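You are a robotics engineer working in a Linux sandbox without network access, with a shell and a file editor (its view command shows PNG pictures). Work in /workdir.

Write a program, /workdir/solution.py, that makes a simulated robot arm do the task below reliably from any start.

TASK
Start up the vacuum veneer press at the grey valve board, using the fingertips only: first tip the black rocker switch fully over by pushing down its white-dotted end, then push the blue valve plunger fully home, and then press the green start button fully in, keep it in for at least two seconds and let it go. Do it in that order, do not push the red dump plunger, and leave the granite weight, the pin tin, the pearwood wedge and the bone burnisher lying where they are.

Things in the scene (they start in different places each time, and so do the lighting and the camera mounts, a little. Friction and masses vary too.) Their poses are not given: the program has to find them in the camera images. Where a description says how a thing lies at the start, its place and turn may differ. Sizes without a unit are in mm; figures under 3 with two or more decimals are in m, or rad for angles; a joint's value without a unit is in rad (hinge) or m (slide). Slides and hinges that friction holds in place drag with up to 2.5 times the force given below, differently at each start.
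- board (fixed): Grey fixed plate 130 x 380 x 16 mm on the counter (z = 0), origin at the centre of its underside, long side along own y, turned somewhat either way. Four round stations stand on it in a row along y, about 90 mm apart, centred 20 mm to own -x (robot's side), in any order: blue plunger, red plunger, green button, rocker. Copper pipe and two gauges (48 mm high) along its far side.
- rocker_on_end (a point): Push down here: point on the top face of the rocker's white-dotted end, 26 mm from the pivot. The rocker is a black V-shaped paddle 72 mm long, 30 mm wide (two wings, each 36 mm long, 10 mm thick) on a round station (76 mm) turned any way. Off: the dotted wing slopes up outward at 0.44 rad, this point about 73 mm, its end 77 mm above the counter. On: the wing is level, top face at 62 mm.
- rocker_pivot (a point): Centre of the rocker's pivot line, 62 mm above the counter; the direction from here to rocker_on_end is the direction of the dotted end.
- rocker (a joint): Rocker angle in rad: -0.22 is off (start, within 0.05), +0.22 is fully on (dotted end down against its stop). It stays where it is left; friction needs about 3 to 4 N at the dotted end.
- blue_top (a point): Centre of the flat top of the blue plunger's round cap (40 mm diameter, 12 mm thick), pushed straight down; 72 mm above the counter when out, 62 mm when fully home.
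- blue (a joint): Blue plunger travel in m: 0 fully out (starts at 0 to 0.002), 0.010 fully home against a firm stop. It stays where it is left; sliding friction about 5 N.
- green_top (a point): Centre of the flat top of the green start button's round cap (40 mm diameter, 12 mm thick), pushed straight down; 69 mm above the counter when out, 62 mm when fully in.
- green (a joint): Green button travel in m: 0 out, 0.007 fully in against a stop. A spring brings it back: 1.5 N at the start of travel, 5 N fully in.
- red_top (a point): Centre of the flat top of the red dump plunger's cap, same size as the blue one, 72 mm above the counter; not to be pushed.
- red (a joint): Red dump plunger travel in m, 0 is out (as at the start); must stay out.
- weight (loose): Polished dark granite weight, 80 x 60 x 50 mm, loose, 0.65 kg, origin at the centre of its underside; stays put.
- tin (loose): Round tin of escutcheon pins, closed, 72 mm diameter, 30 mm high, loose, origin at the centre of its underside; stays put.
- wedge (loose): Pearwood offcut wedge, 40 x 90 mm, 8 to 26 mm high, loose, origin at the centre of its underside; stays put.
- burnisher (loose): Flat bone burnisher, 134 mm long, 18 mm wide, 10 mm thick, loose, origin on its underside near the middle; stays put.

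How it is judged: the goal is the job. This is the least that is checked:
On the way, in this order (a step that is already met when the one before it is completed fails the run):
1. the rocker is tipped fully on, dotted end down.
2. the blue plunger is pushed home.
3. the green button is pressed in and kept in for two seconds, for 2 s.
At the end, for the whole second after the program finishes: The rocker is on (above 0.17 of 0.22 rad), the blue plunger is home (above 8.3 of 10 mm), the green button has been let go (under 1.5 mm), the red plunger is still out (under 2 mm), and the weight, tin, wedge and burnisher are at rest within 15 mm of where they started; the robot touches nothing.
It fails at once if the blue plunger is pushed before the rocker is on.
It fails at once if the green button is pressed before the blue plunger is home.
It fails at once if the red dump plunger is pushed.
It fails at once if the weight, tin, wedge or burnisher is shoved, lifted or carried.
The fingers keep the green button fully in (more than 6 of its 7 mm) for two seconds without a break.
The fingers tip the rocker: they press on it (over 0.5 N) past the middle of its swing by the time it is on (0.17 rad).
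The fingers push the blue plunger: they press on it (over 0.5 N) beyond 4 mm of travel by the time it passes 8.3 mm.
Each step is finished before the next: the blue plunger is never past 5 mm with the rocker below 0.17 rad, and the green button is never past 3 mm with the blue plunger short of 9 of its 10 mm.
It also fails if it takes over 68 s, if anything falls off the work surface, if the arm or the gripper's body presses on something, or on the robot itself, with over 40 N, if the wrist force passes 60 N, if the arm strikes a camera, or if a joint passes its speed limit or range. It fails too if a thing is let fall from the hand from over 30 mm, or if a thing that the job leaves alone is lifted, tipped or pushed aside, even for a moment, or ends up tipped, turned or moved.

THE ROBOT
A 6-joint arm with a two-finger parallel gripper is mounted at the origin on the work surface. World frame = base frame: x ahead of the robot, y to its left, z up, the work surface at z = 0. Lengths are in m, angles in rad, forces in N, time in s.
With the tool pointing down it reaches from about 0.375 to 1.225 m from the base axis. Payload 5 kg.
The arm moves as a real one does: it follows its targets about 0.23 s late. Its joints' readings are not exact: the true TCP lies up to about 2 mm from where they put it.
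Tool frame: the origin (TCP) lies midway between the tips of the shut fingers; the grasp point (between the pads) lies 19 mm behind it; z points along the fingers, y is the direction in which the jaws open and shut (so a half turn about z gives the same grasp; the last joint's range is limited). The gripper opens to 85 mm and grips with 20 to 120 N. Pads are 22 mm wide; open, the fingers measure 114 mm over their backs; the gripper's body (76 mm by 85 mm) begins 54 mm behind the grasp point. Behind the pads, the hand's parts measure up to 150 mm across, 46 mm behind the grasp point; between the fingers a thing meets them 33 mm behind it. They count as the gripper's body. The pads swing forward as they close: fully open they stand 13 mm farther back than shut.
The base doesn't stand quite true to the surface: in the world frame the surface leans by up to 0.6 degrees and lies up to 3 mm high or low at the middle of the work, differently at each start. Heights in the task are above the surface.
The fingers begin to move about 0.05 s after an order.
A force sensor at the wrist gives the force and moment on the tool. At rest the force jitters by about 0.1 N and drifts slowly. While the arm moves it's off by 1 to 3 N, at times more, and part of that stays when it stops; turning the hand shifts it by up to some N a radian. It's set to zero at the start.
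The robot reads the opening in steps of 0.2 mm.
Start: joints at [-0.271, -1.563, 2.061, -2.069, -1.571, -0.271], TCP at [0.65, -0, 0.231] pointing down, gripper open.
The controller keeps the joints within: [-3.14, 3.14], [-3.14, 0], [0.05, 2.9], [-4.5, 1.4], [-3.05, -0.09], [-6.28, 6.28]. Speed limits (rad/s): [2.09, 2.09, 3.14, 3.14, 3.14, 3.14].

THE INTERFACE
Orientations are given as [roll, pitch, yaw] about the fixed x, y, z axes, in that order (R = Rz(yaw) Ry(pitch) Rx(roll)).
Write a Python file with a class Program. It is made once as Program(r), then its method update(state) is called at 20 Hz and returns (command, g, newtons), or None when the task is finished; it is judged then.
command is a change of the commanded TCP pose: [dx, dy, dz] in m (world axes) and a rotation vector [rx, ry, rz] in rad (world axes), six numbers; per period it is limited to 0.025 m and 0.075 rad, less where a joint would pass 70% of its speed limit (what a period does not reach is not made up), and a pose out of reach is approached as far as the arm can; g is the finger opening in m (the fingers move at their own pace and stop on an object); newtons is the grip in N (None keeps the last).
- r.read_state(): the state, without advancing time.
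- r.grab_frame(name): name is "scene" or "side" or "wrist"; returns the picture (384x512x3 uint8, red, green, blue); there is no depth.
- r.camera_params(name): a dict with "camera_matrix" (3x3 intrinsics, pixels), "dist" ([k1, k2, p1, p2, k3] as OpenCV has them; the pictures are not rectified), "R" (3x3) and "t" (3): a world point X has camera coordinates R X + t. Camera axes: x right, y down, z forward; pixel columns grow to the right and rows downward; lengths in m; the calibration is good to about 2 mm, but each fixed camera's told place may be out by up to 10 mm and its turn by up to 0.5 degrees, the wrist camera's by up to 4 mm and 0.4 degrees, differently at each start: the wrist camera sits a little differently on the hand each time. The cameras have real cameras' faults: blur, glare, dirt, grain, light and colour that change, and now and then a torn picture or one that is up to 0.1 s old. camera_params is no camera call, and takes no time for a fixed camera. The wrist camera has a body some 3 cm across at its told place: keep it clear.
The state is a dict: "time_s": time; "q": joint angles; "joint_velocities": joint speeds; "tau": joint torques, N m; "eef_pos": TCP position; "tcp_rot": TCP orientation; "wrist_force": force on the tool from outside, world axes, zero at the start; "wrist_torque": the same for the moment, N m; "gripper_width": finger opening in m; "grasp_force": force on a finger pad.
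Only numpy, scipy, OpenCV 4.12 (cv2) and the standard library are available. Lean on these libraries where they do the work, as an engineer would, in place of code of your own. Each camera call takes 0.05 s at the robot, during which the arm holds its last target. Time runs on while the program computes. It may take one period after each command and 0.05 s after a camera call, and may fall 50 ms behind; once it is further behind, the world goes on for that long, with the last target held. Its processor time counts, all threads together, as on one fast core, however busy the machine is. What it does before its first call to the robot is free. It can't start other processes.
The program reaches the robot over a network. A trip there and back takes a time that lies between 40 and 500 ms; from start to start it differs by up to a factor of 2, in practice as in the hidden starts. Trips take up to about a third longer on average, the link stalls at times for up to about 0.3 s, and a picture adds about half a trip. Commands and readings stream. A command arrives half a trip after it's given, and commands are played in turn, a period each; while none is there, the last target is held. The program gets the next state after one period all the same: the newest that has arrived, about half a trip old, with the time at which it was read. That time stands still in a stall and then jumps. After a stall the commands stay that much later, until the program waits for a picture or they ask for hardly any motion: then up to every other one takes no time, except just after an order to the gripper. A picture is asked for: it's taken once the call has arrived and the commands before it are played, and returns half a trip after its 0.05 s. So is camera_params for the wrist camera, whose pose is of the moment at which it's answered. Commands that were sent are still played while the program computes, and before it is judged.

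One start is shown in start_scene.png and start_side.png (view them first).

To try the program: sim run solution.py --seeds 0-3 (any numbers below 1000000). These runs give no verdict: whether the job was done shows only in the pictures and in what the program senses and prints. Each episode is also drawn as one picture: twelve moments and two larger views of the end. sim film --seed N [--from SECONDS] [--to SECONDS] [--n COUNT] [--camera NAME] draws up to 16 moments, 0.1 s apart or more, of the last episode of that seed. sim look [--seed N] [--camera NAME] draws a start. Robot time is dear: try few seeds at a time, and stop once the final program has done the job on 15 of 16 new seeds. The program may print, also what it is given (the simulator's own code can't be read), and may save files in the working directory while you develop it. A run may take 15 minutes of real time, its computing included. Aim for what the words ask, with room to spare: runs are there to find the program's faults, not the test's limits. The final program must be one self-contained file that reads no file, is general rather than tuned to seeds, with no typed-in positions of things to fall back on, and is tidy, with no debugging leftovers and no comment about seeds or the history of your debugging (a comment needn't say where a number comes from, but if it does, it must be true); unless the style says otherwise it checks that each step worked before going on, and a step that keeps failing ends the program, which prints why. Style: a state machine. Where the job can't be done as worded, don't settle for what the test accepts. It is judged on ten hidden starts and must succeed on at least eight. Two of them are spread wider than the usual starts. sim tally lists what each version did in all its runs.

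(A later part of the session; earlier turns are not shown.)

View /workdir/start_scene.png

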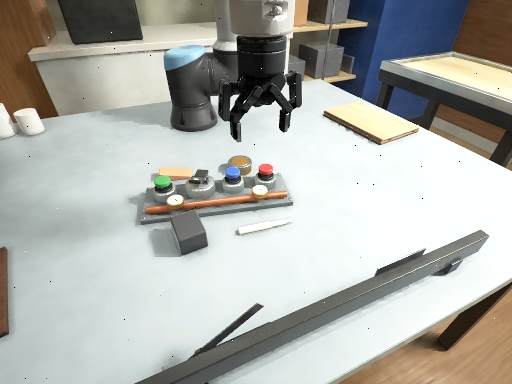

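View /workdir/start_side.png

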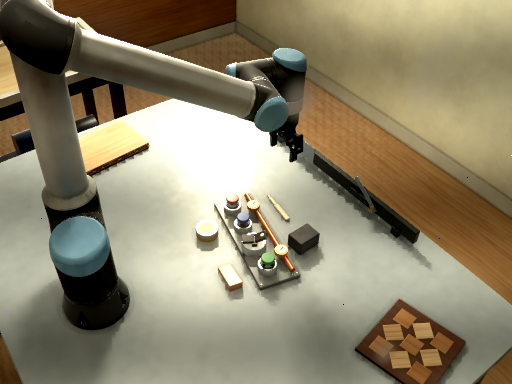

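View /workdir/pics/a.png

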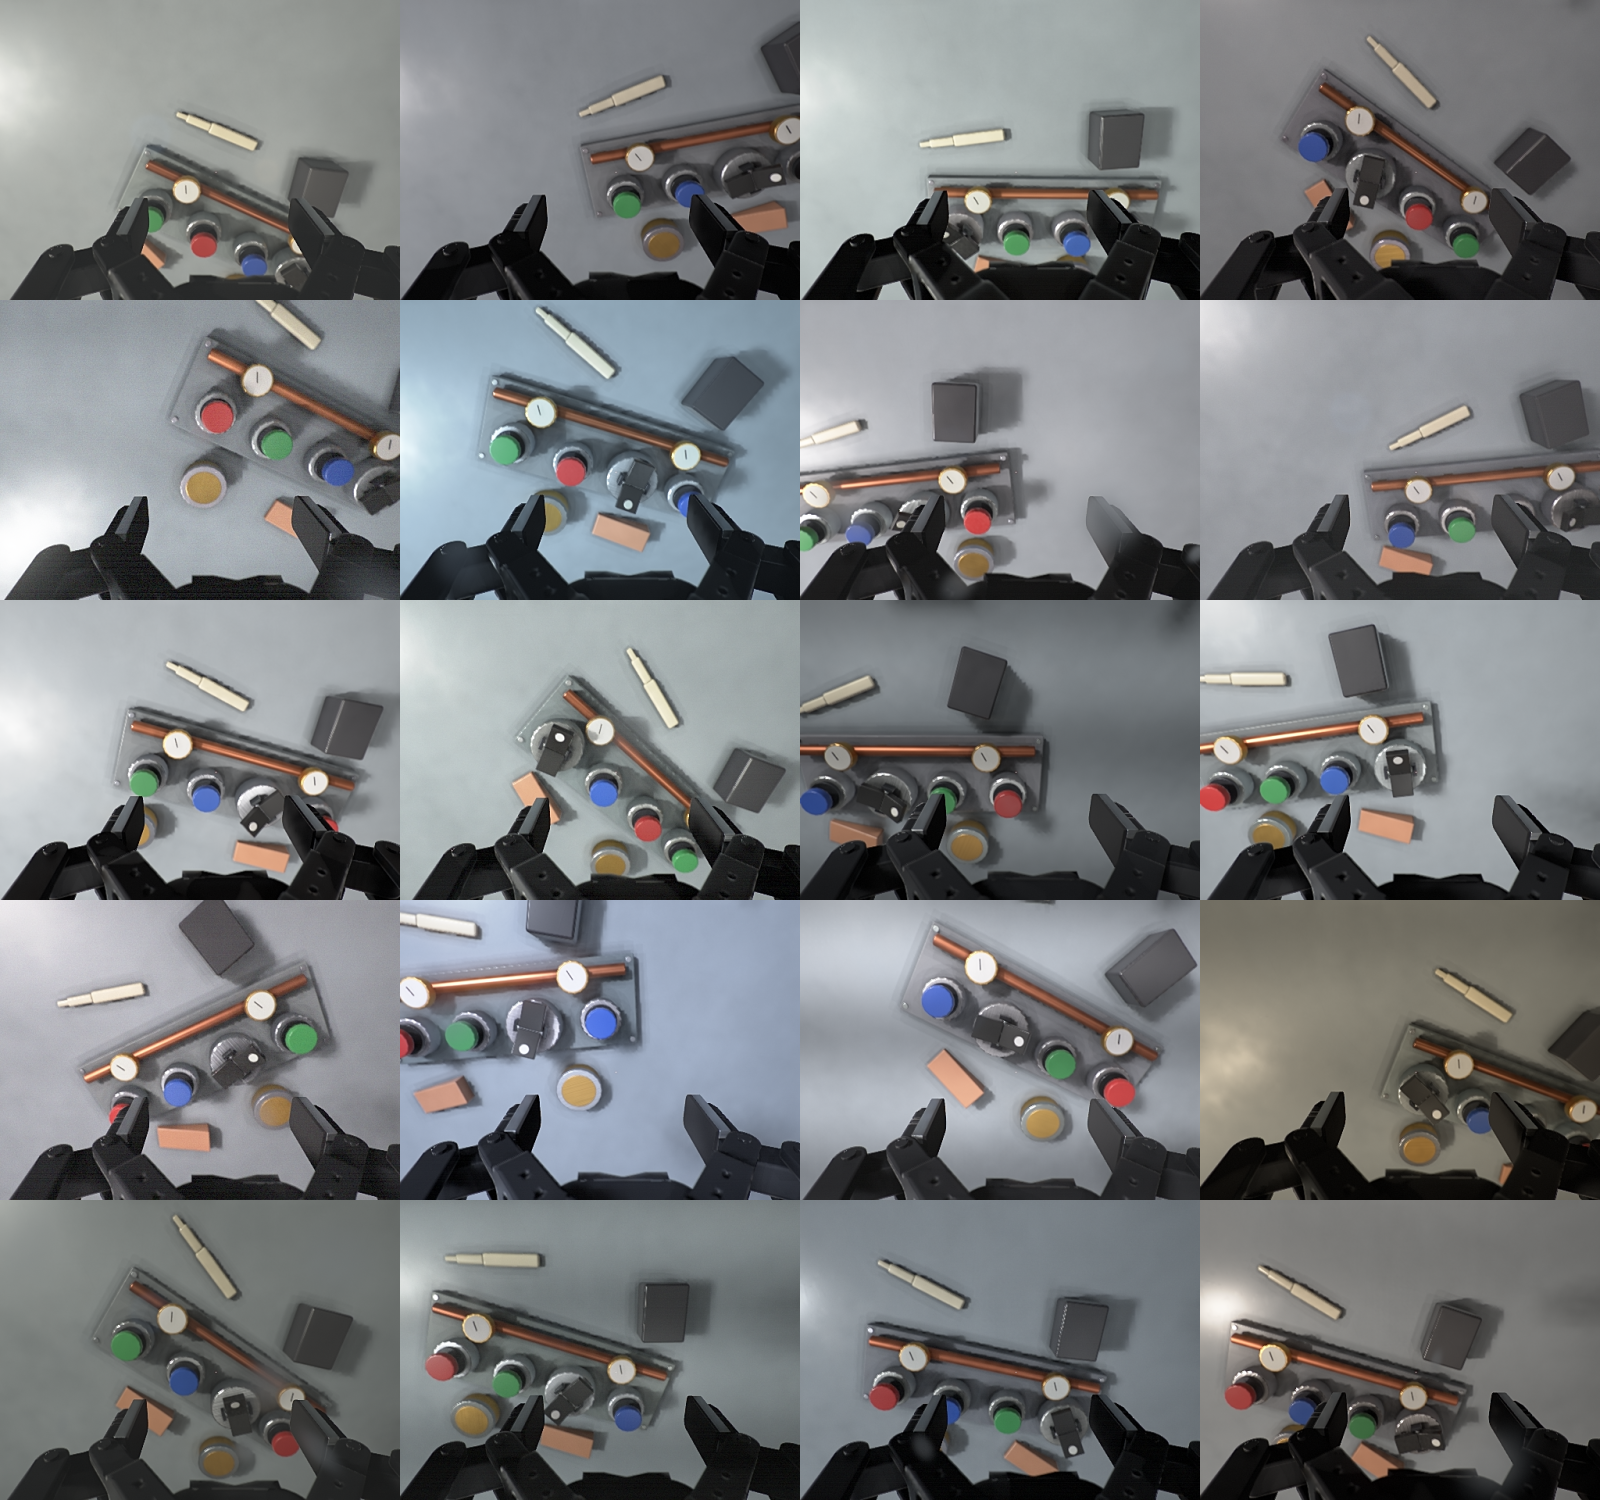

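```bash
cd /workdir; cat > vision_part.py <<'E'
"""Start up the vacuum veneer press: rocker on, blue plunger home, green button held.

The wrist camera finds the row of stations and then each control from straight
above. The shut fingertips push each control down until the wrist force shows its
stop; the height of that stop and the travel before it tell whether the step worked.
Lengths are in m, angles in rad, forces in N and times in s.
"""
import itertools
from collections import deque, namedtuple

import cv2
import numpy as np
from scipy.spatial.transform import Rotation

# The valve board.
STATION_PITCH = 0.090
CAP_RADIUS = 0.020
CAP_TOP = {"red": 0.072, "green": 0.069, "blue": 0.072}
STOP_HEIGHT = 0.062             # top face of every control when it is fully pushed
WING_LENGTH = 0.036
WING_WIDTH = 0.030
WING_SLOPE = 0.44
WING_END_HEIGHT = 0.077
DOT_FROM_PIVOT = 0.026
DOT_HEIGHT = 0.073
DOT_RADIUS = 0.007

# Perception.
CAP_HUE = {"red": (178, 8), "green": (67, 22), "blue": (112, 14)}   # OpenCV hue, tolerance
MIN_SATURATION = 70
PLAN_PIXEL = 0.001              # size of one pixel of a plan view
ROW_TOLERANCE = 0.015           # how far a station may lie from its place in the row

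Rocker = namedtuple("Rocker", "dot direction score")


class View:
    """A white-balanced wrist picture together with the pose it was taken from."""

    def __init__(self, picture, params):
        # The half of the picture away from the fingers is mostly grey counter and board.
        grey = np.median(picture[:picture.shape[0] // 2:4, ::4], axis=(0, 1)) + 1.0
        self.picture = cv2.transform(picture, np.diag(grey.min() / grey))
        self.matrix, self.dist, self.rot, self.shift = (
            np.asarray(params[key], float) for key in ("camera_matrix", "dist", "R", "t"))

    def middle(self, height):
        """The xy at which the optical axis meets the level plane at that height."""
        eye, axis = -self.rot.T @ self.shift, self.rot[2]
        return (eye + axis * (height - eye[2]) / axis[2])[:2]

    def plan(self, centre, reach, height):
        """Plan view of a square of a level plane, and the xy of its first pixel."""
        corner = np.asarray(centre) - reach
        to_camera = np.column_stack([self.rot[:, :2] * PLAN_PIXEL,
                                     self.rot @ [*corner, height] + self.shift])
        size = round(2 * reach / PLAN_PIXEL) + 1
        maps = cv2.initUndistortRectifyMap(self.matrix, self.dist, np.linalg.inv(to_camera),
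                                           np.eye(3), (size, size), cv2.CV_32FC1)
        return cv2.remap(self.picture, *maps, cv2.INTER_LINEAR), corner

    def brightness(self, points):
        """Grey level of the picture at a (rows, columns, 3) array of world points."""
        pixels, _ = cv2.projectPoints(points.reshape(-1, 3), cv2.Rodrigues(self.rot)[0],
                                      self.shift, self.matrix, self.dist)
        pixels = pixels.reshape(*points.shape[:2], 2).astype(np.float32)
        return cv2.remap(self.picture, pixels, None, cv2.INTER_LINEAR,
                         borderMode=cv2.BORDER_REPLICATE).mean(axis=2)


def find_caps(view, colour, centre, reach):
    """The xy of every cap-sized disc of that colour around centre, nearest first."""
    plan, corner = view.plan(centre, reach, CAP_TOP[colour])
    hue, saturation, value = cv2.split(cv2.cvtColor(cv2.blur(plan, (3, 3)), cv2.COLOR_RGB2HSV))
    wanted, tolerance = CAP_HUE[colour]
    hue_fits = np.abs((np.arange(256) - wanted + 90) % 180 - 90) <= tolerance
    mask = (hue_fits[hue] & (saturation > MIN_SATURATION) & (value > 35)).astype(np.uint8)
    for operation, size in ((cv2.MORPH_CLOSE, 3), (cv2.MORPH_OPEN, 11)):
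        kernel = cv2.getStructuringElement(cv2.MORPH_ELLIPSE, (size, size))
        mask = cv2.morphologyEx(mask, operation, kernel)
    caps = []
    for outline in cv2.findContours(mask, cv2.RETR_LIST, cv2.CHAIN_APPROX_SIMPLE)[0]:
        middle, radius = cv2.minEnclosingCircle(outline)
        is_round = cv2.contourArea(outline) > 0.62 * np.pi * radius ** 2
        if is_round and 0.8 < radius * PLAN_PIXEL / CAP_RADIUS < 1.4:
            caps.append(corner + np.array(middle) * PLAN_PIXEL)
    return sorted(caps, key=lambda cap: np.linalg.norm(cap - centre))


def find_row(view):
    """The caps' xy by colour and the places left for the rocker, or None."""
    middle = view.middle(STOP_HEIGHT)
    candidates = [find_caps(view, colour, middle, 0.42)[:4] for colour in CAP_TOP]
    best, least_error = None, ROW_TOLERANCE
    for caps in map(np.array, itertools.product(*candidates)):
        mean = caps.mean(axis=0)
        along = np.linalg.svd(caps - mean)[2][0]
        ordered = caps[np.argsort(caps @ along)]
        for taken, free in (((0, 1, 2), (-1, 3)), ((0, 1, 3), (2,)), ((0, 2, 3), (1,))):
            slots = np.array(taken + free) - np.mean(taken)
            places = mean + np.outer(slots * STATION_PITCH, along)
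            error = np.linalg.norm(places[:3] - ordered, axis=1).max()
            if error < least_error:
                best, least_error = (dict(zip(CAP_TOP, caps)), list(places[3:])), error
    return best


def fit_paddle(view, dot):
    """Direction from pivot to dot that lays the paddle's outline on the darkest ground."""
    run, across = (grid.ravel() for grid in np.meshgrid(
        np.linspace(-0.9, 0.9, 12) * WING_LENGTH, np.array([-0.4, 0.4]) * WING_WIDTH))
    slope = np.where(run > 0, WING_SLOPE, 0.0)
    along = run * np.cos(slope) - DOT_FROM_PIVOT * np.cos(WING_SLOPE)
    headings = np.linspace(0, 2 * np.pi, 90, endpoint=False)[:, None]
    cos, sin = np.cos(headings), np.sin(headings)
    points = np.stack(np.broadcast_arrays(dot[0] + along * cos - across * sin,
                                          dot[1] + along * sin + across * cos,
                                          STOP_HEIGHT + run * np.sin(slope)), axis=2)
    levels = view.brightness(points).mean(axis=1)
    darkest = levels.argmin()
    return np.array([cos[darkest, 0], sin[darkest, 0]]), levels[darkest]


def find_rocker(view, station):
    """The white dot on a dark paddle whose pivot is at that station, or None."""
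    plan, corner = view.plan(station, 0.055, DOT_HEIGHT)
    grey = plan.mean(axis=2, dtype=np.float32)
    dot_radius = DOT_RADIUS / PLAN_PIXEL
    half = round(1.4 * dot_radius)
    radii = np.hypot(*np.mgrid[-half:half + 1, -half:half + 1]).astype(np.float32)
    match = cv2.matchTemplate(grey, np.clip((dot_radius - radii) / 2 + 0.5, 0, 1),
                              cv2.TM_CCOEFF_NORMED, mask=(radii <= half).astype(np.float32))
    match = np.nan_to_num(match, posinf=0.0, neginf=0.0)
    peaks = (match > 0.65) & (match == cv2.dilate(match, np.ones((9, 9), np.uint8)))
    rockers = []
    for row, column in np.argwhere(peaks):
        dot = corner + (np.array([column, row]) + half) * PLAN_PIXEL
        direction, paddle_level = fit_paddle(view, dot)
        contrast = 1 - (paddle_level + 1) / (grey[row + half, column + half] + 1)
        pivot = dot - direction * DOT_FROM_PIVOT * np.cos(WING_SLOPE)
        if contrast > 0.3 and np.linalg.norm(pivot - station) < ROW_TOLERANCE:
            rockers.append(Rocker(dot, direction, match[row, column] * contrast))
    return max(rockers, key=lambda rocker: rocker.score, default=None)
E
cat > tv.py <<'E'
from vision_part import *
import pickle,glob,time
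np.set_printoptions(precision=4,suppress=True)
for f in glob.glob('data/p_*'):
    d=pickle.load(open(f,'rb')); P=d[2][2]
    t=time.process_time(); v=View(d[-1][1],d[-1][2]); r=find_row(v); print(r,[find_rocker(v,s) for s in r[1]],time.process_time()-t)
o=[]
for s in range(2,22):
    v=View(cv2.imread('data/w_%d.png'%s)[:,:,::-1].copy(),P); m=v.middle(.07)
    out=[]
    for c in CAP_TOP:
        for p in find_caps(v,c,m,.42):
            pl,_=v.plan(p,.008,.07); out.append((c,np.median(cv2.cvtColor(pl,cv2.COLOR_RGB2HSV),axis=(0,1)).astype(int).tolist()))
    print(s,out); r=find_row(v)
    if r:
        for st in r[1]:
            k=find_rocker(v,st); print('    ',k, k and k.dot-k.direction*.0235-st)
            if k:
                pl,c=v.plan(st,.055,.073); pl=cv2.resize(pl,None,fx=3,fy=3); q=lambda p:tuple(((p-c)*3000+1).astype(int).tolist())
                cv2.line(pl,q(k.dot),q(k.dot-k.direction*.0235),(255,0,0)); o.append(pl[:,:,::-1])
o+=[o[0]*0]*(-len(o)%4)
cv2.imwrite('pics/a.png',np.vstack([np.hstack(o[i:i+4]) for i in range(0,len(o),4)]))
E
python3 tv.py
```

View /workdir/pics/a.png

```text
({'red': array([0.6631, 0.0141]), 'green': array([ 0.6137, -0.1565]), 'blue': array([ 0.639 , -0.0732])}, [array([0.6886, 0.101 ]), array([ 0.5885, -0.2448])]) [None, Rocker(dot=array([ 0.6065, -0.2608]), direction=array([ 0.6691, -0.7431]), score=np.float64(0.6113717428154936))] 0.06891388399999998
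({'red': array([0.5071, 0.1424]), 'green': array([0.5495, 0.0603]), 'blue': array([ 0.5891, -0.0176])}, [array([0.4665, 0.2219]), array([ 0.6307, -0.0985])]) [Rocker(dot=array([0.4755, 0.2029]), direction=array([ 0.5  , -0.866]), score=np.float64(0.5946218541896604)), None] 0.066494316
2 [('red', [1, 152, 171]), ('blue', [114, 131, 152])]
3 [('green', [63, 115, 125]), ('blue', [113, 141, 123])]
4 [('green', [63, 109, 145]), ('blue', [112, 146, 164])]
5 [('red', [1, 153, 148]), ('green', [64, 116, 108]), ('blue', [113, 149, 135])]
     Rocker(dot=array([0.5598, 0.0583]), direction=array([-0.9397,  0.342 ]), score=np.float64(0.7133623476830654)) [-0.0039 -0.003 ]
6 [('red', [1, 152, 190]), ('green', [62, 93, 147]), ('blue', [113, 138, 147])]
     None None
     None None
7 [('red', [0, 161, 194]), ('green', [62, 93, 156])]
8 [('red', [1, 168, 205]), ('blue', [114, 105, 166])]
9 [('green', [62, 88, 148]), ('blue', [113, 126, 144])]
10 [('green', [63, 98, 158]), ('blue', [112, 140, 188])]
11 [('red', [1, 154, 186]), ('green', [64, 113, 153]), ('blue', [112, 150, 203])]
     Rocker(dot=array([0.6494, 0.0612]), direction=array([ 0.9135, -0.4067]), score=np.float64(0.5946236032267473)) [-0.0065 -0.0024]
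     None None
12 [('red', [1, 138, 141]), ('blue', [112, 158, 125])]
13 [('red', [0, 173, 207]), ('green', [64, 110, 157]), ('blue', [111, 149, 178])]
     None None
     Rocker(dot=array([0.6184, 0.0118]), direction=array([0.9903, 0.1392]), score=np.float64(0.5512283424818981)) [-0.0063  0.0027]
14 [('green', [64, 119, 157]), ('blue', [113, 126, 201])]
15 [('green', [63, 96, 151]), ('blue', [112, 146, 189])]
16 [('red', [1, 168, 199]), ('green', [64, 111, 132]), ('blue', [113, 141, 182])]
     Rocker(dot=array([ 0.6444, -0.0145]), direction=array([-0.309 , -0.9511]), score=np.float64(0.6587608081160806)) [-0.0017  0.0013]
17 [('blue', [113, 128, 111])]
18 [('red', [1, 155, 123]), ('green', [63, 109, 121]), ('blue', [112, 152, 125])]
     Rocker(dot=array([ 0.5528, -0.0392]), direction=array([0.9613, 0.2756]), score=np.float64(0.5084472503383748)) [-0.0066 -0.0025]
19 [('red', [1, 125, 168]), ('green', [63, 97, 124]), ('blue', [113, 131, 125])]
     None None
20 [('red', [1, 158, 149]), ('green', [64, 121, 115])]
21 [('red', [1, 150, 153]), ('green', [62, 104, 100]), ('blue', [112, 145, 119])]
     None None
     Rocker(dot=array([ 0.4896, -0.0444]), direction=array([ 0.1736, -0.9848]), score=np.float64(0.6539839066236673)) [-0.0031  0.0041]
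```

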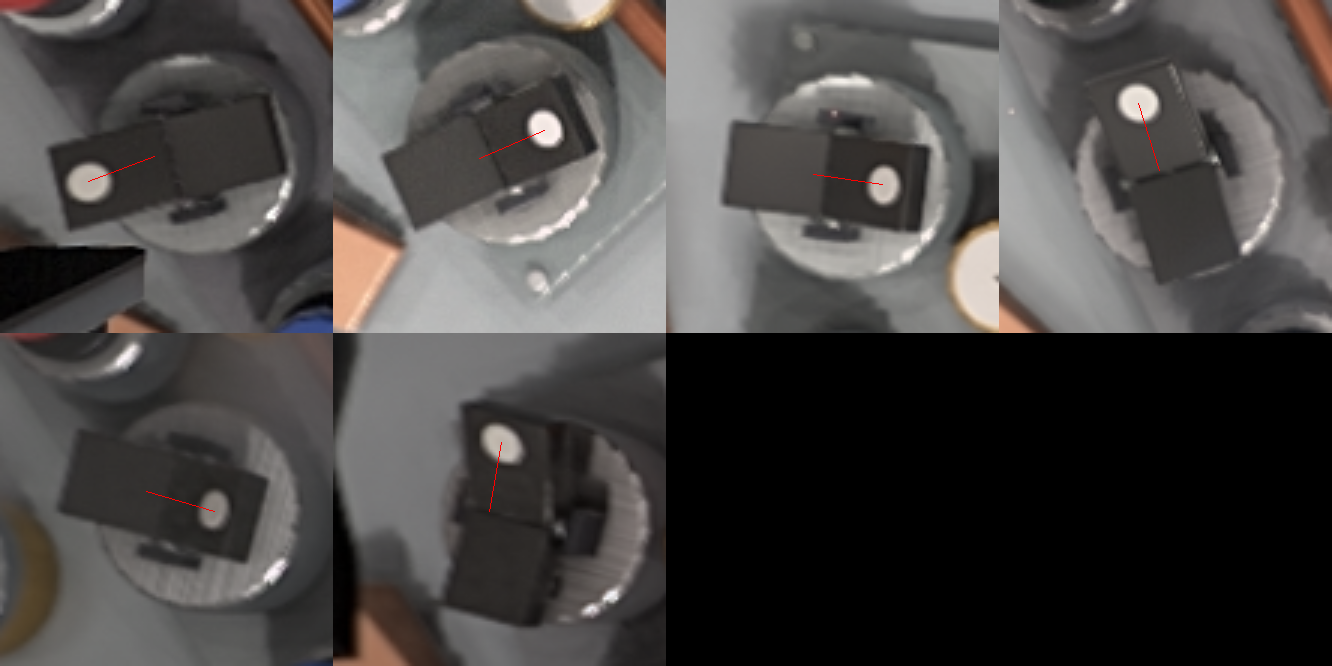

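```bash
cd /workdir; python3 - <<'E'
s=open('vision_part.py').read()
a=s.index('    mask = (hue_fits'); b=s.index('    return sorted(caps')
s=s[:a]+'''    coloured = hue_fits[hue] & (value > 35)
    disc = cv2.getStructuringElement(cv2.MORPH_ELLIPSE, (11, 11))
    caps = []
    for level in SATURATION_LEVELS:
        mask = cv2.medianBlur((coloured & (saturation > level)).astype(np.uint8), 3)
        mask = cv2.morphologyEx(mask, cv2.MORPH_OPEN, disc)
        for outline in cv2.findContours(mask, cv2.RETR_EXTERNAL, cv2.CHAIN_APPROX_SIMPLE)[0]:
            middle, radius = cv2.minEnclosingCircle(outline)
            place = corner + np.array(middle) * PLAN_PIXEL
            is_round = cv2.contourArea(outline) > 0.7 * np.pi * radius ** 2
            is_new = all(np.linalg.norm(place - cap) > CAP_RADIUS for cap in caps)
            if is_round and is_new and 0.82 < radius * PLAN_PIXEL / CAP_RADIUS < 1.4:
                caps.append(place)
'''+s[b:]
s=s.replace('MIN_SATURATION = 70','SATURATION_LEVELS = (75, 45, 105)').replace('"red": (178, 8), "green": (67, 22)','"red": (178, 9), "green": (64, 20)')
open('vision_part.py','w').write(s)
E
cat vision_part.py > probe2.py; cat >> probe2.py <<'E'
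np.set_printoptions(precision=4,suppress=True)
class Program:
    def __init__(s,r):
        s.r=r; s.g=s.run()
    def go(s,p):
        d=np.array(p)-s.t; n=int(np.linalg.norm(d)/.008)+4
        for i in range(n): yield d/n
        for i in range(16): yield d*0
    def view(s): return View(s.r.grab_frame('wrist'),s.r.camera_params('wrist'))
    def run(s):
        s.t=np.array(s.st['eef_pos'])
        yield from s.go(s.t+[-.06,0,.19])
        v=s.view(); caps,sl=find_row(v); st=[x for x in sl if find_rocker(v,x)][0]
        yield from s.go([st[0]-.077,st[1]-.012,.15])
        k=find_rocker(s.view(),st); print(k)
        for name,p in (('rocker',k.dot),('blue',caps['blue']),('green',caps['green'])):
            yield from s.go([*p,.11]); yield from s.go([*p,.082 if name=='rocker' else .077])
            f0=s.st['wrist_force'].copy(); print(name); i=0
            log=lambda:print('%.2f cmd %.2f z %.2f'%(s.st['time_s'],s.t[2]*1e3,s.st['eef_pos'][2]*1e3),(s.st['wrist_force']-f0).round(1),s.st['gripper_width'])
            while s.st['wrist_force'][2]-f0[2]<17 and s.t[2]>.052:
                yield np.array([0,0,-.00015]); i+=1
                if i%5==0 or s.st['wrist_force'][2]-f0[2]>13: log()
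            for i in range(16):
                yield np.zeros(3)
                if i%2: log()
            yield from s.go([*p,.11])
    def update(s,st):
        s.st=st
        c=next(s.g,None)
        if c is None: return None
        s.t=s.t+c
        return ([*c,0,0,0],0.0,60)
E
sim run probe2.py --seeds 2
```

```text
seed 2: stopped at 28.13 s: the force at the wrist passed 60 N (28.13 s, 0.07 s of it while the program computed)
  peaks (forces smoothed over 0.04 s; joint_speed as a share of its limit): {'wrist_N': 60.12, 'joint_speed': 0.17}
  printed:
    Rocker(dot=array([ 0.3804, -0.173 ]), direction=array([-0.766 , -0.6428]), score=np.float64(0.5714117726761886))
    rocker
    9.33 cmd 81.25 z 82.00 [ 0.   0.1 -0.1] 0.0
    9.57 cmd 80.50 z 81.55 [ 0.1 -0.1 -0.1] 0.0
    9.83 cmd 79.75 z 80.86 [0.  0.1 0. ] 0.0
    10.09 cmd 79.00 z 80.24 [0.  0.  0.1] 0.0
    10.33 cmd 78.25 z 79.60 [ 0.   0.1 -0.1] 0.0
    10.58 cmd 77.50 z 78.79 [ 0.1 -0.1 -0.1] 0.0
    10.83 cmd 76.75 z 78.06 [-0.1 -0.   0. ] 0.0
    11.08 cmd 76.00 z 77.30 [-0.  -0.   0.1] 0.0
    11.33 cmd 75.25 z 76.56 [-0.2  0.1 -0.1] 0.0
    11.58 cmd 74.50 z 75.83 [ 0.2 -0.  -0.2] 0.0
    11.83 cmd 73.75 z 75.06 [ 0.1 -0.1  0.2] 0.0
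    12.08 cmd 73.00 z 74.29 [0.1 0.2 0.1] 0.0
    12.34 cmd 72.25 z 73.68 [-2.2  0.5  4.7] -0.0
    12.59 cmd 71.50 z 72.94 [-4.5 -0.9  5.5] 0.0
    12.83 cmd 70.75 z 72.21 [-6.5 -1.7  6.4] 0.0
    13.09 cmd 70.00 z 71.45 [-5.5 -1.9  5.9] 0.0
    13.34 cmd 69.25 z 70.72 [-5.2 -2.4  5.6] 0.0
    13.58 cmd 68.50 z 70.04 [-5.1 -2.7  5.4] 0.0
    13.83 cmd 67.75 z 69.29 [-4.6 -2.6  5.5] 0.0
    14.08 cmd 67.00 z 68.59 [-4.3 -2.7  5. ] 0.0
    14.33 cmd 66.25 z 67.82 [-4.  -2.4  4.9] 0.0
    14.58 cmd 65.50 z 67.05 [-4.  -2.5  4.7] 0.0
    14.84 cmd 64.75 z 66.31 [-3.8 -2.6  4.5] 0.0
    15.08 cmd 64.00 z 65.54 [-3.9 -2.5  4.6] 0.0
    15.34 cmd 63.25 z 64.74 [-4.  -2.7  4.6] 0.0
    15.58 cmd 62.50 z 64.03 [-3.7 -2.6  4.5] 0.0
    15.83 cmd 61.75 z 63.31 [-3.4 -2.4  4.5] 0.0
    16.08 cmd 61.00 z 62.54 [-3.5 -2.3  4.5] 0.0
    16.33 cmd 60.25 z 61.82 [-3.1 -2.4  4.4] 0.0
    16.58 cmd 59.50 z 61.03 [-3.2 -2.4  4.3] 0.0
    16.79 cmd 58.75 z 60.45 [-3.6 -2.   5.4] 0.0
    16.99 cmd 58.30 z 59.97 [-9.   2.7 19.8] 0.0
    17.09 cmd 58.30 z 59.85 [-12.1   5.4  27.4] 0.0
    17.18 cmd 58.30 z 59.70 [-14.7   7.4  33.4] 0.0
    17.28 cmd 58.30 z 59.52 [-17.8  10.2  41.4] 0.0
    17.38 cmd 58.30 z 59.40 [-19.7  12.1  46. ] 0.0
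    17.48 cmd 58.30 z 59.36 [-20.7  13.   48.5] 0.0
    17.57 cmd 58.30 z 59.34 [-21.2  13.3  49.6] 0.0
    17.68 cmd 58.30 z 59.28 [-21.5  13.5  50. ] 0.0
    17.78 cmd 58.30 z 59.28 [-21.6  13.5  50.3] 0.0
    blue
    22.23 cmd 76.25 z 77.01 [-0.1 -0.   0. ] 0.0
    22.49 cmd 75.50 z 76.49 [-0.1  0.   0.1] 0.0
    22.74 cmd 74.75 z 75.78 [-0.2 -0.1  0.1] 0.0
    22.99 cmd 74.00 z 75.06 [-0.3  0.  -0.2] 0.0
    23.24 cmd 73.25 z 74.29 [-0.2  0.1  0. ] 0.0
    23.48 cmd 72.50 z 73.59 [-0.2  0.2  0.1] 0.0
    23.74 cmd 71.75 z 72.78 [-0.2  0.3  0.2] 0.0
    23.99 cmd 71.00 z 72.04 [-0.4  0.1  0.1] 0.0
    24.24 cmd 70.25 z 71.33 [-0.1  0.2  0.3] 0.0
    24.48 cmd 69.50 z 70.61 [-0.2  0.2  0.4] 0.0
    24.73 cmd 68.75 z 70.00 [-5.8  2.9 11.4] 0.0
    24.99 cmd 68.00 z 69.27 [-5.8  3.4 11.6] 0.0
    25.23 cmd 67.25 z 68.51 [-5.6  3.2 11.6] 0.0
    25.49 cmd 66.50 z 67.95 [-6.   3.1 11.6] 0.0
    25.73 cmd 65.75 z 67.28 [-5.8  3.3 11.6] 0.0
    25.99 cmd 65.00 z 66.49 [-5.6  3.2 11.4] 0.0
    26.23 cmd 64.25 z 65.77 [-5.6  3.2 11.6] 0.0
    26.37 cmd 63.50 z 65.34 [-5.6  3.4 11.3] 0.0
    26.74 cmd 62.75 z 64.29 [-5.6  3.2 11.5] 0.0
    26.98 cmd 62.00 z 63.64 [-5.8  3.2 11.4] 0.0
    27.24 cmd 61.25 z 62.89 [-5.6  3.5 11.2] 0.0
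    27.48 cmd 60.50 z 62.16 [-5.5  3.5 11.4] 0.0
    27.74 cmd 59.75 z 61.36 [-5.4  3.9 11.7] 0.0
    27.84 cmd 59.45 z 61.10 [-10.2   5.9  21.3] 0.0
    27.93 cmd 59.45 z 61.00 [-15.8   8.7  32.7] 0.0
    28.03 cmd 59.45 z 60.87 [-21.5  11.4  44.8] 0.0
seed 2 drawn, picture: /workdir/pics/film_3_2.png
1 run
```

```bash
cd /workdir; python3 - <<'E'
s=open('vision_part.py').read()
s=s.replace('WING_END_HEIGHT = 0.077\n','').replace('from scipy.spatial.transform import Rotation\n','')
s=s.replace('from collections import deque, namedtuple\n','from collections import deque, namedtuple\nfrom dataclasses import dataclass, field\n')
s=s.replace('''
Rocker = namedtuple("Rocker", "dot direction score")
''','''SIGHTING_TOLERANCE = 0.008      # two views of a control must agree this well

# Viewpoints: offsets from the start pose, and from straight above a station.
SURVEY_OFFSETS = ((-0.11, 0.0, 0.20), (-0.02, 0.04, 0.22), (-0.16, 0.17, 0.20),
                  (-0.16, -0.17, 0.20), (0.02, -0.17, 0.20), (0.02, 0.17, 0.20))
LOOK_OFFSETS = ((0.0, 0.0), (0.025, 0.045), (0.025, -0.045), (0.05, 0.0))
LOOK_HEIGHT = 0.19

# Motion.
PERIOD = 0.05
TRAVEL_SPEED = 0.25
INNER_REACH = 0.39
CLEAR_HEIGHT = 0.12
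GRIP_FORCE = 60.0
DEADLINE = 65.0

# Pushing.
PUSH_SPEED = 0.005              # only where the stop cannot be met yet
OVERRUN = 0.00045               # travel ordered but not yet felt while creeping to a stop
STOP_STIFFNESS = 40e3           # N/m, arm and stop together
TOUCH_FORCE = 1.0
FIRST_STOP_DOUBT = 0.008        # uncertainty of a stop's height before any has been felt
NEXT_STOP_DOUBT = 0.0045        # and once that of another station is known
HOLD_FORCE = 13.0
LEAST_HOLD_FORCE = 7.0          # more than the green button's spring pushes back with
HOLD_TIME = 2.6
ATTEMPTS = 3
RETRY_EXTRA_FORCE = 3.0

Rocker = namedtuple("Rocker", "dot score")


class StepFailed(Exception):
    """A step cannot be completed; the message says why."""


@dataclass
class Control:
    """A thing to push down, and what has been learnt about it."""
    name: str
    least_travel: float         # of the fingertips, from first touch to the stop
    most_travel: float
    stop_force: float           # more than its friction or spring can resist
    stations: list = field(default_factory=list)    # xy where it may stand, likeliest first
    sightings: list = field(default_factory=list)   # xy of the point to push, newest last
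    touch_height: float | None = None
    failures: int = 0
''')
s=s.replace('Rocker(dot, direction, match','Rocker(dot, match')
s=s.replace('''"R", "t"))
''','''"R", "t"))
        self.eye = -self.rot.T @ self.shift
''').replace('''        eye, axis = -self.rot.T @ self.shift, self.rot[2]
        return (eye + axis * (height - eye[2]) / axis[2])[:2]''','''        axis = self.rot[2]
        return (self.eye + axis * (height - self.eye[2]) / axis[2])[:2]''')
s+='''

class Program:
    """State machine: survey, then locate and push for each control, then hold and release.

    A state is a generator that yields one TCP shift per period and returns the next
    state. The hand stays shut and keeps pointing down throughout.
    """

    def __init__(self, r):
        self.robot = r
        self.controls = deque([Control("rocker", 0.010, 0.0155, 16.0),
                               Control("blue", 0.008, 0.010, 17.0),
                               Control("green", 0.007, 0.007, 9.0)])
        self.reading = r.read_state()
        self.fresh = True                   # False while the link stalls
        self.target = self.position.copy()
        self.camera_offset = None           # xy from the TCP to the wrist camera
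        self.lags = []                      # times from an order to reading its effect
        self.force_zero = 0.0
        self.stop_height, self.stop_doubt = STOP_HEIGHT, FIRST_STOP_DOUBT
        self.machine = self.run()

    def update(self, state):
        self.fresh = state["time_s"] > self.time
        self.reading = state
        shift = next(self.machine, None)
        if shift is None:
            return None
        self.target = self.target + shift
        return [*shift, 0.0, 0.0, 0.0], 0.0, GRIP_FORCE

    def run(self):
        state = self.survey
        try:
            while state is not None:
                self.check_deadline()
                state = yield from state()
        except StepFailed as failure:
            print(f"Giving up: {failure}.")
            yield from self.lift()
        yield from self.settle()

    # Readings

    @property
    def time(self):
        return self.reading["time_s"]

    @property
    def position(self):
        return np.asarray(self.reading["eef_pos"], float)

    @property
    def force(self):
        """Upward force on the fingertips."""
        return self.reading["wrist_force"][2] - self.force_zero

    @property
    def lag(self):
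        return np.clip(np.median(self.lags), 0.35, 1.2)

    def take_view(self):
        return View(self.robot.grab_frame("wrist"), self.robot.camera_params("wrist"))

    def check_deadline(self):
        if self.time > DEADLINE:
            raise StepFailed(f"time ran out at the {self.controls[0].name} control")

    # States

    def survey(self):
        """Find the row of stations from high above the counter."""
        start = self.target
        for offset in SURVEY_OFFSETS:
            yield from self.move(start + offset)
            yield from self.settle()
            view = self.take_view()
            row = find_row(view)
            if row is not None:
                break
        else:
            raise StepFailed("the row of stations was not found")
        self.camera_offset = (view.eye - self.target)[:2]
        caps, free_places = row
        rocker, *capped = self.controls
        for control in capped:
            control.stations, control.sightings = [caps[control.name]], [caps[control.name]]
        rocker.stations = free_places
        seen = [(found, place) for place in free_places if (found := find_rocker(view, place))]
        if seen:
            found, place = max(seen, key=lambda pair: pair[0].score)
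            rocker.stations.sort(key=lambda station: np.linalg.norm(station - place))
            rocker.sightings = [found.dot]
        return self.locate

    def locate(self):
        """Look at the current control from close above until two sightings agree."""
        control = self.controls[0]
        for station, offset in itertools.product(control.stations, LOOK_OFFSETS):
            place = station + offset - self.camera_offset
            place *= max(1.0, INNER_REACH / np.linalg.norm(place))
            yield from self.move([*place, LOOK_HEIGHT])
            yield from self.settle()
            point = find_push_point(self.take_view(), control.name, station)
            if point is None:
                continue
            confirmed = any(np.linalg.norm(point - earlier) < SIGHTING_TOLERANCE
                            for earlier in control.sightings)
            control.sightings.append(point)
            if confirmed:
                control.stations = [station]
                return self.push
        raise StepFailed(f"the {control.name} control was not seen clearly")

    def push(self):
        """Push the current control to its stop and check that it really got there."""
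        control = self.controls[0]
        hover = self.stop_height + self.stop_doubt + control.most_travel + 0.001
        goal = np.array([*control.sightings[-1], hover])
        yield from self.move(goal)
        yield from self.settle()
        if np.linalg.norm(self.position - goal) > SIGHTING_TOLERANCE:
            raise StepFailed(f"the {control.name} control is out of reach")
        yield from self.zero_force()
        stop = yield from self.descend(control)
        fault = self.judge_push(control, stop)
        if fault:
            return self.retry(fault)
        print(f"{control.name}: at its stop, {1e3 * stop:.1f} mm high, after "
              f"{1e3 * (control.touch_height - stop):.1f} mm of travel.")
        self.stop_height, self.stop_doubt = stop, NEXT_STOP_DOUBT
        if control.name == "green":
            return self.hold
        self.controls.popleft()
        return self.withdraw

    def withdraw(self):
        """Take the fingers straight up off the control."""
        yield from self.lift()
        return self.locate

    def hold(self):
        """Keep the green button against its stop with a steady force."""
        yield vertical(OVERRUN / 2)
        start = self.time
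        while self.time - start < HOLD_TIME:
            if self.force < LEAST_HOLD_FORCE and self.position[2] > self.stop_height + 0.0005:
                return self.retry("it came off its stop during the hold")
            excess = (self.force - HOLD_FORCE) / STOP_STIFFNESS
            yield vertical(excess * PERIOD / (2 * self.lag) if self.fresh else 0.0)
        print(f"green: kept in for {self.time - start:.1f} s.")
        return self.release

    def release(self):
        """Let the green button go, feeling that it follows the fingers back out."""
        out = self.stop_height + self.controls[0].most_travel
        while self.force > TOUCH_FORCE / 2 and self.position[2] < out:
            self.check_deadline()
            yield vertical(PUSH_SPEED * PERIOD)
        if self.position[2] < out - 0.0015:
            raise StepFailed("the green button was not felt to come back out")
        yield from self.lift()
        print("green: let go. The press is started.")
        return None

    # Checks

    def judge_push(self, control, stop):
        """What is wrong with a push that ended at that height, or None."""
        if stop is None:
            return "no stop was felt"
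        if stop > self.stop_height + self.stop_doubt:
            return "it jammed above its stop"
        if control.touch_height - stop < control.least_travel - 0.001:
            return "it did not travel far enough"
        return None

    def retry(self, fault):
        """The state that begins another attempt at the current control, if any is left."""
        control = self.controls[0]
        control.failures += 1
        if control.failures >= ATTEMPTS:
            raise StepFailed(f"the {control.name} control failed {ATTEMPTS} times: {fault}")
        print(f"{control.name}: {fault}; trying again.")
        control.stop_force += RETRY_EXTRA_FORCE
        return self.withdraw

    # Motions

    def move(self, goal):
        """Order a smooth straight move, and time how late the arm passes its middle."""
        start = self.target
        span = np.asarray(goal) - start
        length = np.linalg.norm(span)
        steps = int((0.4 + length / TRAVEL_SPEED) / PERIOD)
        shares = (1 - np.cos(np.linspace(0, np.pi, steps + 1))) / 2
        for step, share in enumerate(shares[1:]):
            yield start + share * span - self.target
            if length > 0.05 and self.fresh:
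                done = (self.position - start) @ span / length ** 2
                if done > 0.1 or step == steps - 1:
                    reached_step = np.interp(done, shares, np.arange(steps + 1))
                    self.lags.append((step + 1 - reached_step) * PERIOD)

    def lift(self):
        yield from self.move([*self.target[:2], max(self.target[2], CLEAR_HEIGHT)])

    def settle(self):
        """Wait for the arm to arrive; if it cannot, take where it stands as the target."""
        start = self.time
        while np.linalg.norm(self.position - self.target) > 0.0004:
            if self.time - start > 2.5:
                self.target = self.position.copy()
            yield np.zeros(3)

    def zero_force(self):
        samples = []
        while len(samples) < 7:
            yield np.zeros(3)
            if self.fresh:
                samples.append(self.force)
        self.force_zero += np.median(samples)

    def descend(self, control):
        """Lower the fingers until the force shows a stop; return its height, or None.

        The stops are stiff and the arm answers late, so wherever the stop may lie the
        fingers creep, and they wait whenever the readings stall.
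        """
        highest_stop = self.stop_height + self.stop_doubt
        floor = self.stop_height - self.stop_doubt - 0.002
        forces, heights = deque([0.0], maxlen=2), deque([self.position[2]], maxlen=3)
        while self.target[2] > floor:
            self.check_deadline()
            if not self.fresh:
                yield np.zeros(3)
                continue
            forces.append(self.force)
            heights.append(self.position[2])
            if control.touch_height is None and min(forces) > TOUCH_FORCE:
                control.touch_height = heights[0]
            if min(forces) > control.stop_force:
                return heights[-1]
            creep_from = highest_stop
            if control.touch_height is not None and control.touch_height > highest_stop:
                creep_from = min(creep_from, control.touch_height - control.least_travel + 0.001)
            creeping = self.target[2] < creep_from or self.force > 0.85 * control.stop_force
            yield vertical(-PERIOD * (OVERRUN / self.lag if creeping else PUSH_SPEED))
        return None
'''
s=s.replace('''

class Program:''','''

def find_push_point(view, name, station):
    """The xy at which to push the named control standing at that station, or None."""
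    if name == "rocker":
        rocker = find_rocker(view, station)
        return rocker.dot if rocker else None
    caps = find_caps(view, name, station, STATION_PITCH / 2)
    return caps[0] if caps else None


def vertical(rise):
    return np.array([0.0, 0.0, rise])


class Program:''')
open('solution.py','w').write(s)
E
cat > dbg_tail.py <<'E'


import pickle
_P=Program
class Program(_P):
    def __init__(s,r):
        s.log=[]; s.views=[]; super().__init__(r); s.all=list(s.controls)
    def take_view(s):
        a,b=s.robot.grab_frame("wrist"), s.robot.camera_params("wrist"); s.views.append((a,b)); return View(a,b)
    def update(s,st):
        o=super().update(st)
        s.log.append([s.time,*s.target,*s.position,*st['wrist_force'],s.force,len(s.controls)])
        if o is None:
            n='data/r_%d.pkl'%(s.views[0][0].sum()%1000000)
            L=np.array(s.log)
            print(n,'lag %.2f'%s.lag,'views',len(s.views))
            for i,c in enumerate(s.all):
                if c.sightings: print(c.name,c.sightings[-1].round(3),((np.array(c.sightings[:-1])-c.sightings[-1])*1e3).round(1).tolist(),'peak %.1f'%L[L[:,-1]==3-i,-2].max(initial=0))
            pickle.dump((L,s.views,[(c.name,c.stations,c.sightings) for c in s.all]),open(n,'wb'))
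        return o
E
cat solution.py dbg_tail.py > dbg.py; sim run dbg.py --seeds 0-2
```

```text
seed 0: ran (41.53 s, 0.06 s of it while the program computed)
  peaks (forces smoothed over 0.04 s; joint_speed as a share of its limit): {'wrist_N': 27.36, 'joint_speed': 0.21}
  printed:
    rocker: at its stop, 64.3 mm high, after 14.0 mm of travel.
    blue: at its stop, 65.4 mm high, after 9.6 mm of travel.
    green: at its stop, 64.9 mm high, after 7.3 mm of travel.
    green: kept in for 2.6 s.
    green: let go. The press is started.
    data/r_807947.pkl lag 0.35 views 4
    rocker [ 0.607 -0.261] [[0.0, 1.0]] peak 16.1
    blue [ 0.638 -0.075] [[-0.8, 2.1]] peak 21.9
    green [ 0.613 -0.158] [[-0.6, 1.5]] peak 23.7
seed 1: ran (41.43 s, 0.06 s of it while the program computed)
  peaks (forces smoothed over 0.04 s; joint_speed as a share of its limit): {'wrist_N': 29.36, 'joint_speed': 0.25}
  printed:
    rocker: at its stop, 63.2 mm high, after 13.6 mm of travel.
    blue: at its stop, 62.9 mm high, after 10.1 mm of travel.
    green: at its stop, 63.0 mm high, after 7.5 mm of travel.
    green: kept in for 2.6 s.
    green: let go. The press is started.
    data/r_347195.pkl lag 0.35 views 4
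    rocker [0.478 0.202] [[-2.0, 1.0]] peak 16.1
    blue [ 0.589 -0.018] [[-0.1, 0.8]] peak 24.1
    green [0.549 0.061] [[0.5, -1.0]] peak 26.2
seed 2: ran (41.61 s, 0.07 s of it while the program computed)
  peaks (forces smoothed over 0.04 s; joint_speed as a share of its limit): {'wrist_N': 34.33, 'joint_speed': 0.26}
  printed:
    rocker: at its stop, 60.1 mm high, after 14.5 mm of travel.
    blue: at its stop, 61.1 mm high, after 9.5 mm of travel.
    green: at its stop, 62.6 mm high, after 7.3 mm of travel.
    green: kept in for 2.6 s.
    green: let go. The press is started.
    data/r_118382.pkl lag 0.35 views 4
    rocker [ 0.381 -0.174] [[0.0, 0.0]] peak 16.9
    blue [ 0.439 -0.077] [[2.4, 1.1]] peak 24.6
    green [0.522 0.082] [[0.9, -0.9]] peak 31.4
seed 0 drawn, picture: /workdir/pics/film_6_0.png
seed 1 drawn, picture: /workdir/pics/film_6_1.png
seed 2 drawn, picture: /workdir/pics/film_6_2.png
3 run
```

View /workdir/pics/film_6_2.png

```bash
cd /workdir; cat > plot.py <<'E'
import sys,pickle,cv2,numpy as np
from solution import View
rows=[]
for f in sys.argv[1:]:
    L,V,C=pickle.load(open(f,'rb'))
    im=np.full((300,1600,3),255,np.uint8)
    for k in range(0,40,5): cv2.line(im,(0,280-k*7),(1600,280-k*7),(220,220,220)); cv2.putText(im,'%dN %dmm'%(k,55+k),(0,280-k*7),0,.4,(0,0,0))
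    x=(L[:,0]-4)*36
    for t in range(5,50,5): cv2.putText(im,str(t),((t-4)*36,296),0,.4,(0,0,0))
    for y,c in ((L[:,3]*1e3-55,(0,160,0)),(L[:,6]*1e3-55,(255,0,0)),(L[:,-2],(0,0,255))):
        cv2.polylines(im,[np.c_[x,280-y*7].astype(np.int32)],False,c)
    rows+= [im,np.hstack([cv2.resize(v[0][:,:,::-1],(400,300)) for v in V[:4]])]
cv2.imwrite('pics/a.png',np.vstack(rows))
E
python3 plot.py data/r_807947.pkl data/r_118382.pkl
```

View /workdir/pics/a.png

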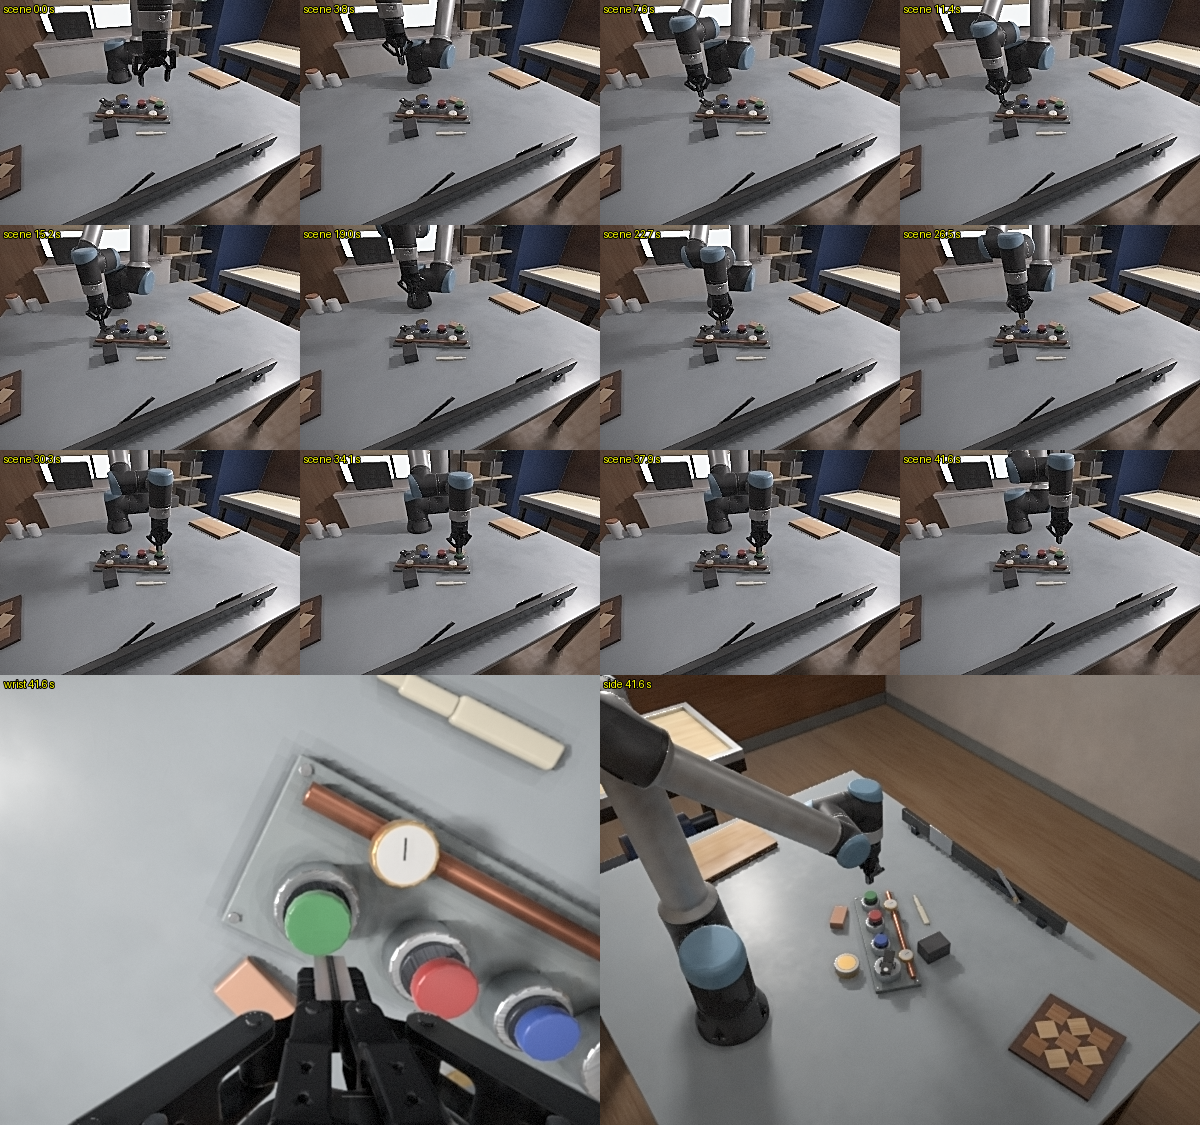

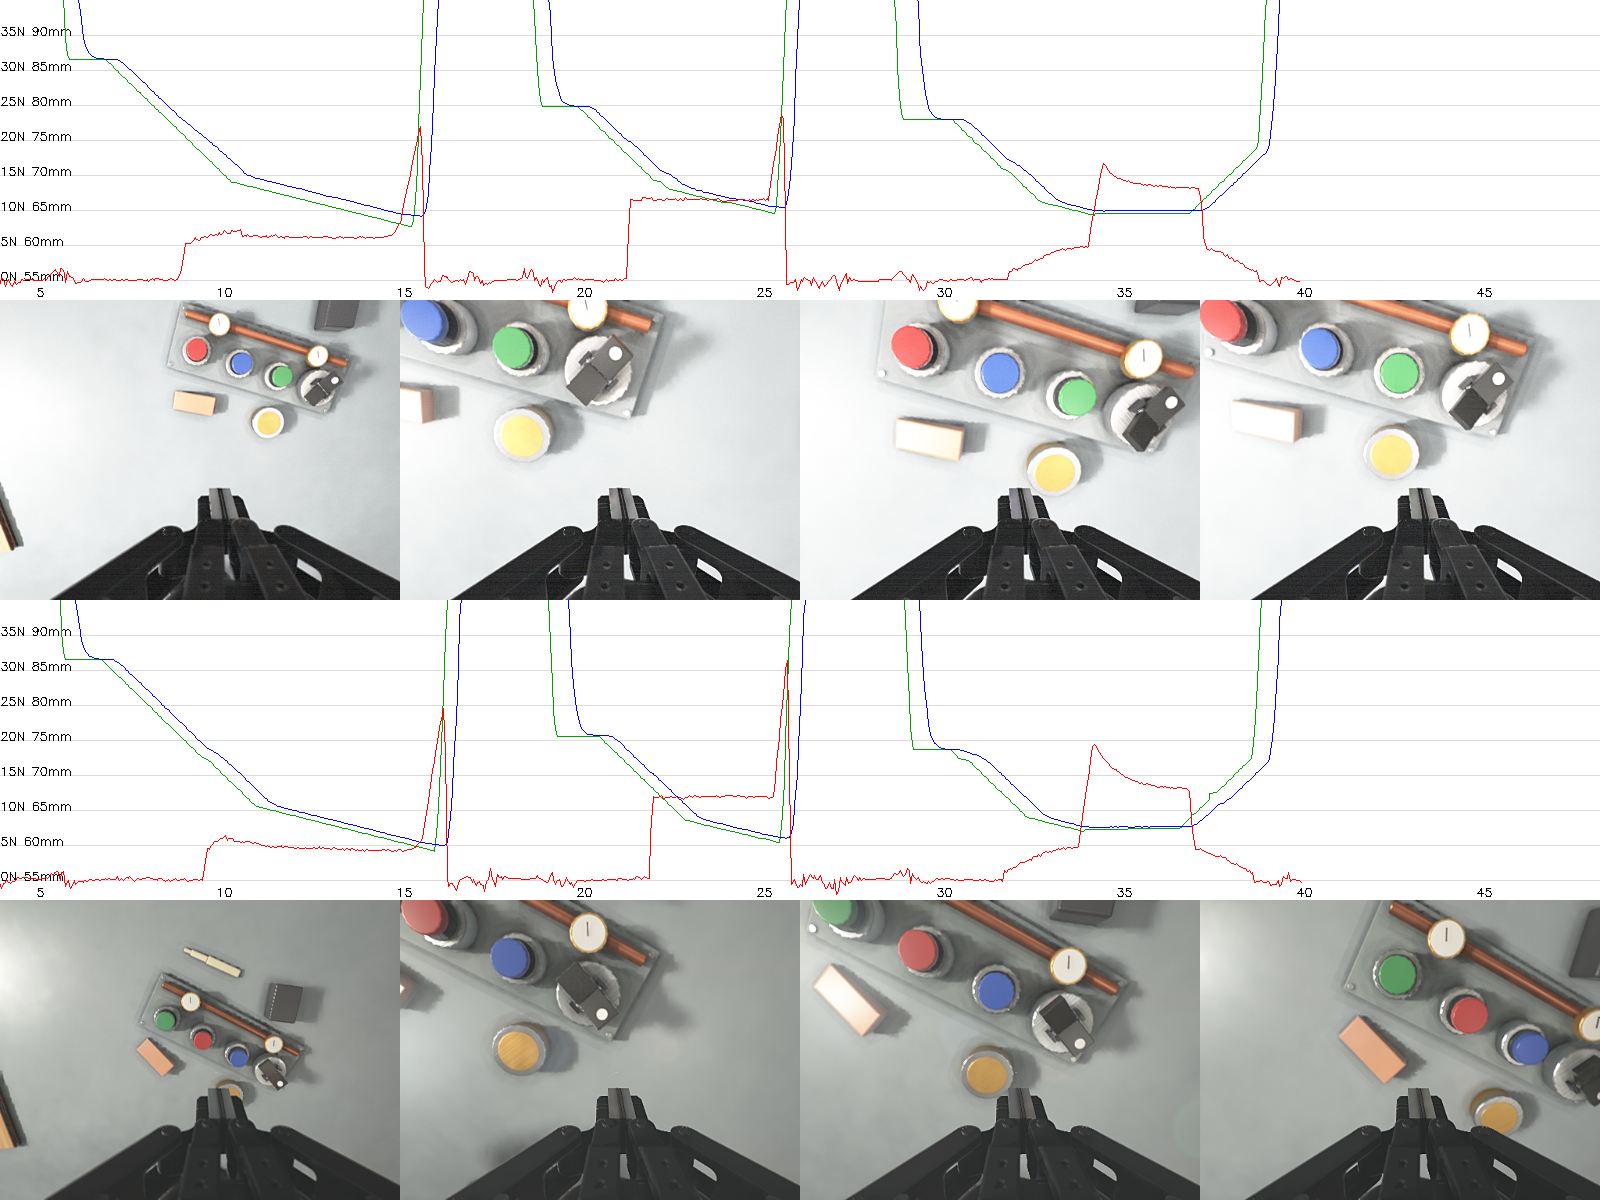

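```bash
cd /workdir; sed -i 's/^OVERRUN = 0.00045/OVERRUN = 0.00035/; s/^TOUCH_FORCE = 1.0/TOUCH_FORCE = 0.7/; s/self.force > TOUCH_FORCE \/ 2 and/self.force > TOUCH_FORCE and/' solution.py
cat solution.py dbg_tail.py > dbg.py; cat >> dbg.py <<'E'
_fr=find_row; _n=[0]
def find_row(v):
    _n[0]+=1
    return None if _n[0]==1 else _fr(v)
_fk=find_rocker
def find_rocker(v,s):
    return None if v.eye[2]>.45 else _fk(v,s)
_Q=Program
class Program(_Q):
    def __init__(s,r):
        super().__init__(r); s.controls[1].stop_force=3
    def retry(s,f):
        o=super().retry(f); s.controls[0].stop_force=20; return o
E
sim run dbg.py --seeds 6
```

```text
seed 6: stopped at 20.06 s: the program stopped with an error, or used up its computing time (20.06 s, 0.05 s of it while the program computed)
  peaks (forces smoothed over 0.04 s; joint_speed as a share of its limit): {'wrist_N': 1.42, 'joint_speed': 0.26}
  printed:
    Traceback (most recent call last):
      File "/workdir/dbg.py", line 472, in update
        if c.sightings: print(c.name,c.sightings[-1].round(3),((np.array(c.sightings[:-1])-c.sightings[-1])*1e3).round(1).tolist(),'peak %.1f'%L[L[:,-1]==3-i,-2].max(initial=0))
                                                                ~~~~~~~~~~~~~~~~~~~~~~~~~~^~~~~~~~~~~~~~~~
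    ValueError: operands could not be broadcast together with shapes (0,) (2,) 
    Giving up: the rocker control was not seen clearly.
    data/r_299083.pkl lag 0.35 views 10
seed 6 drawn, picture: /workdir/pics/film_7_6.png
1 run
```

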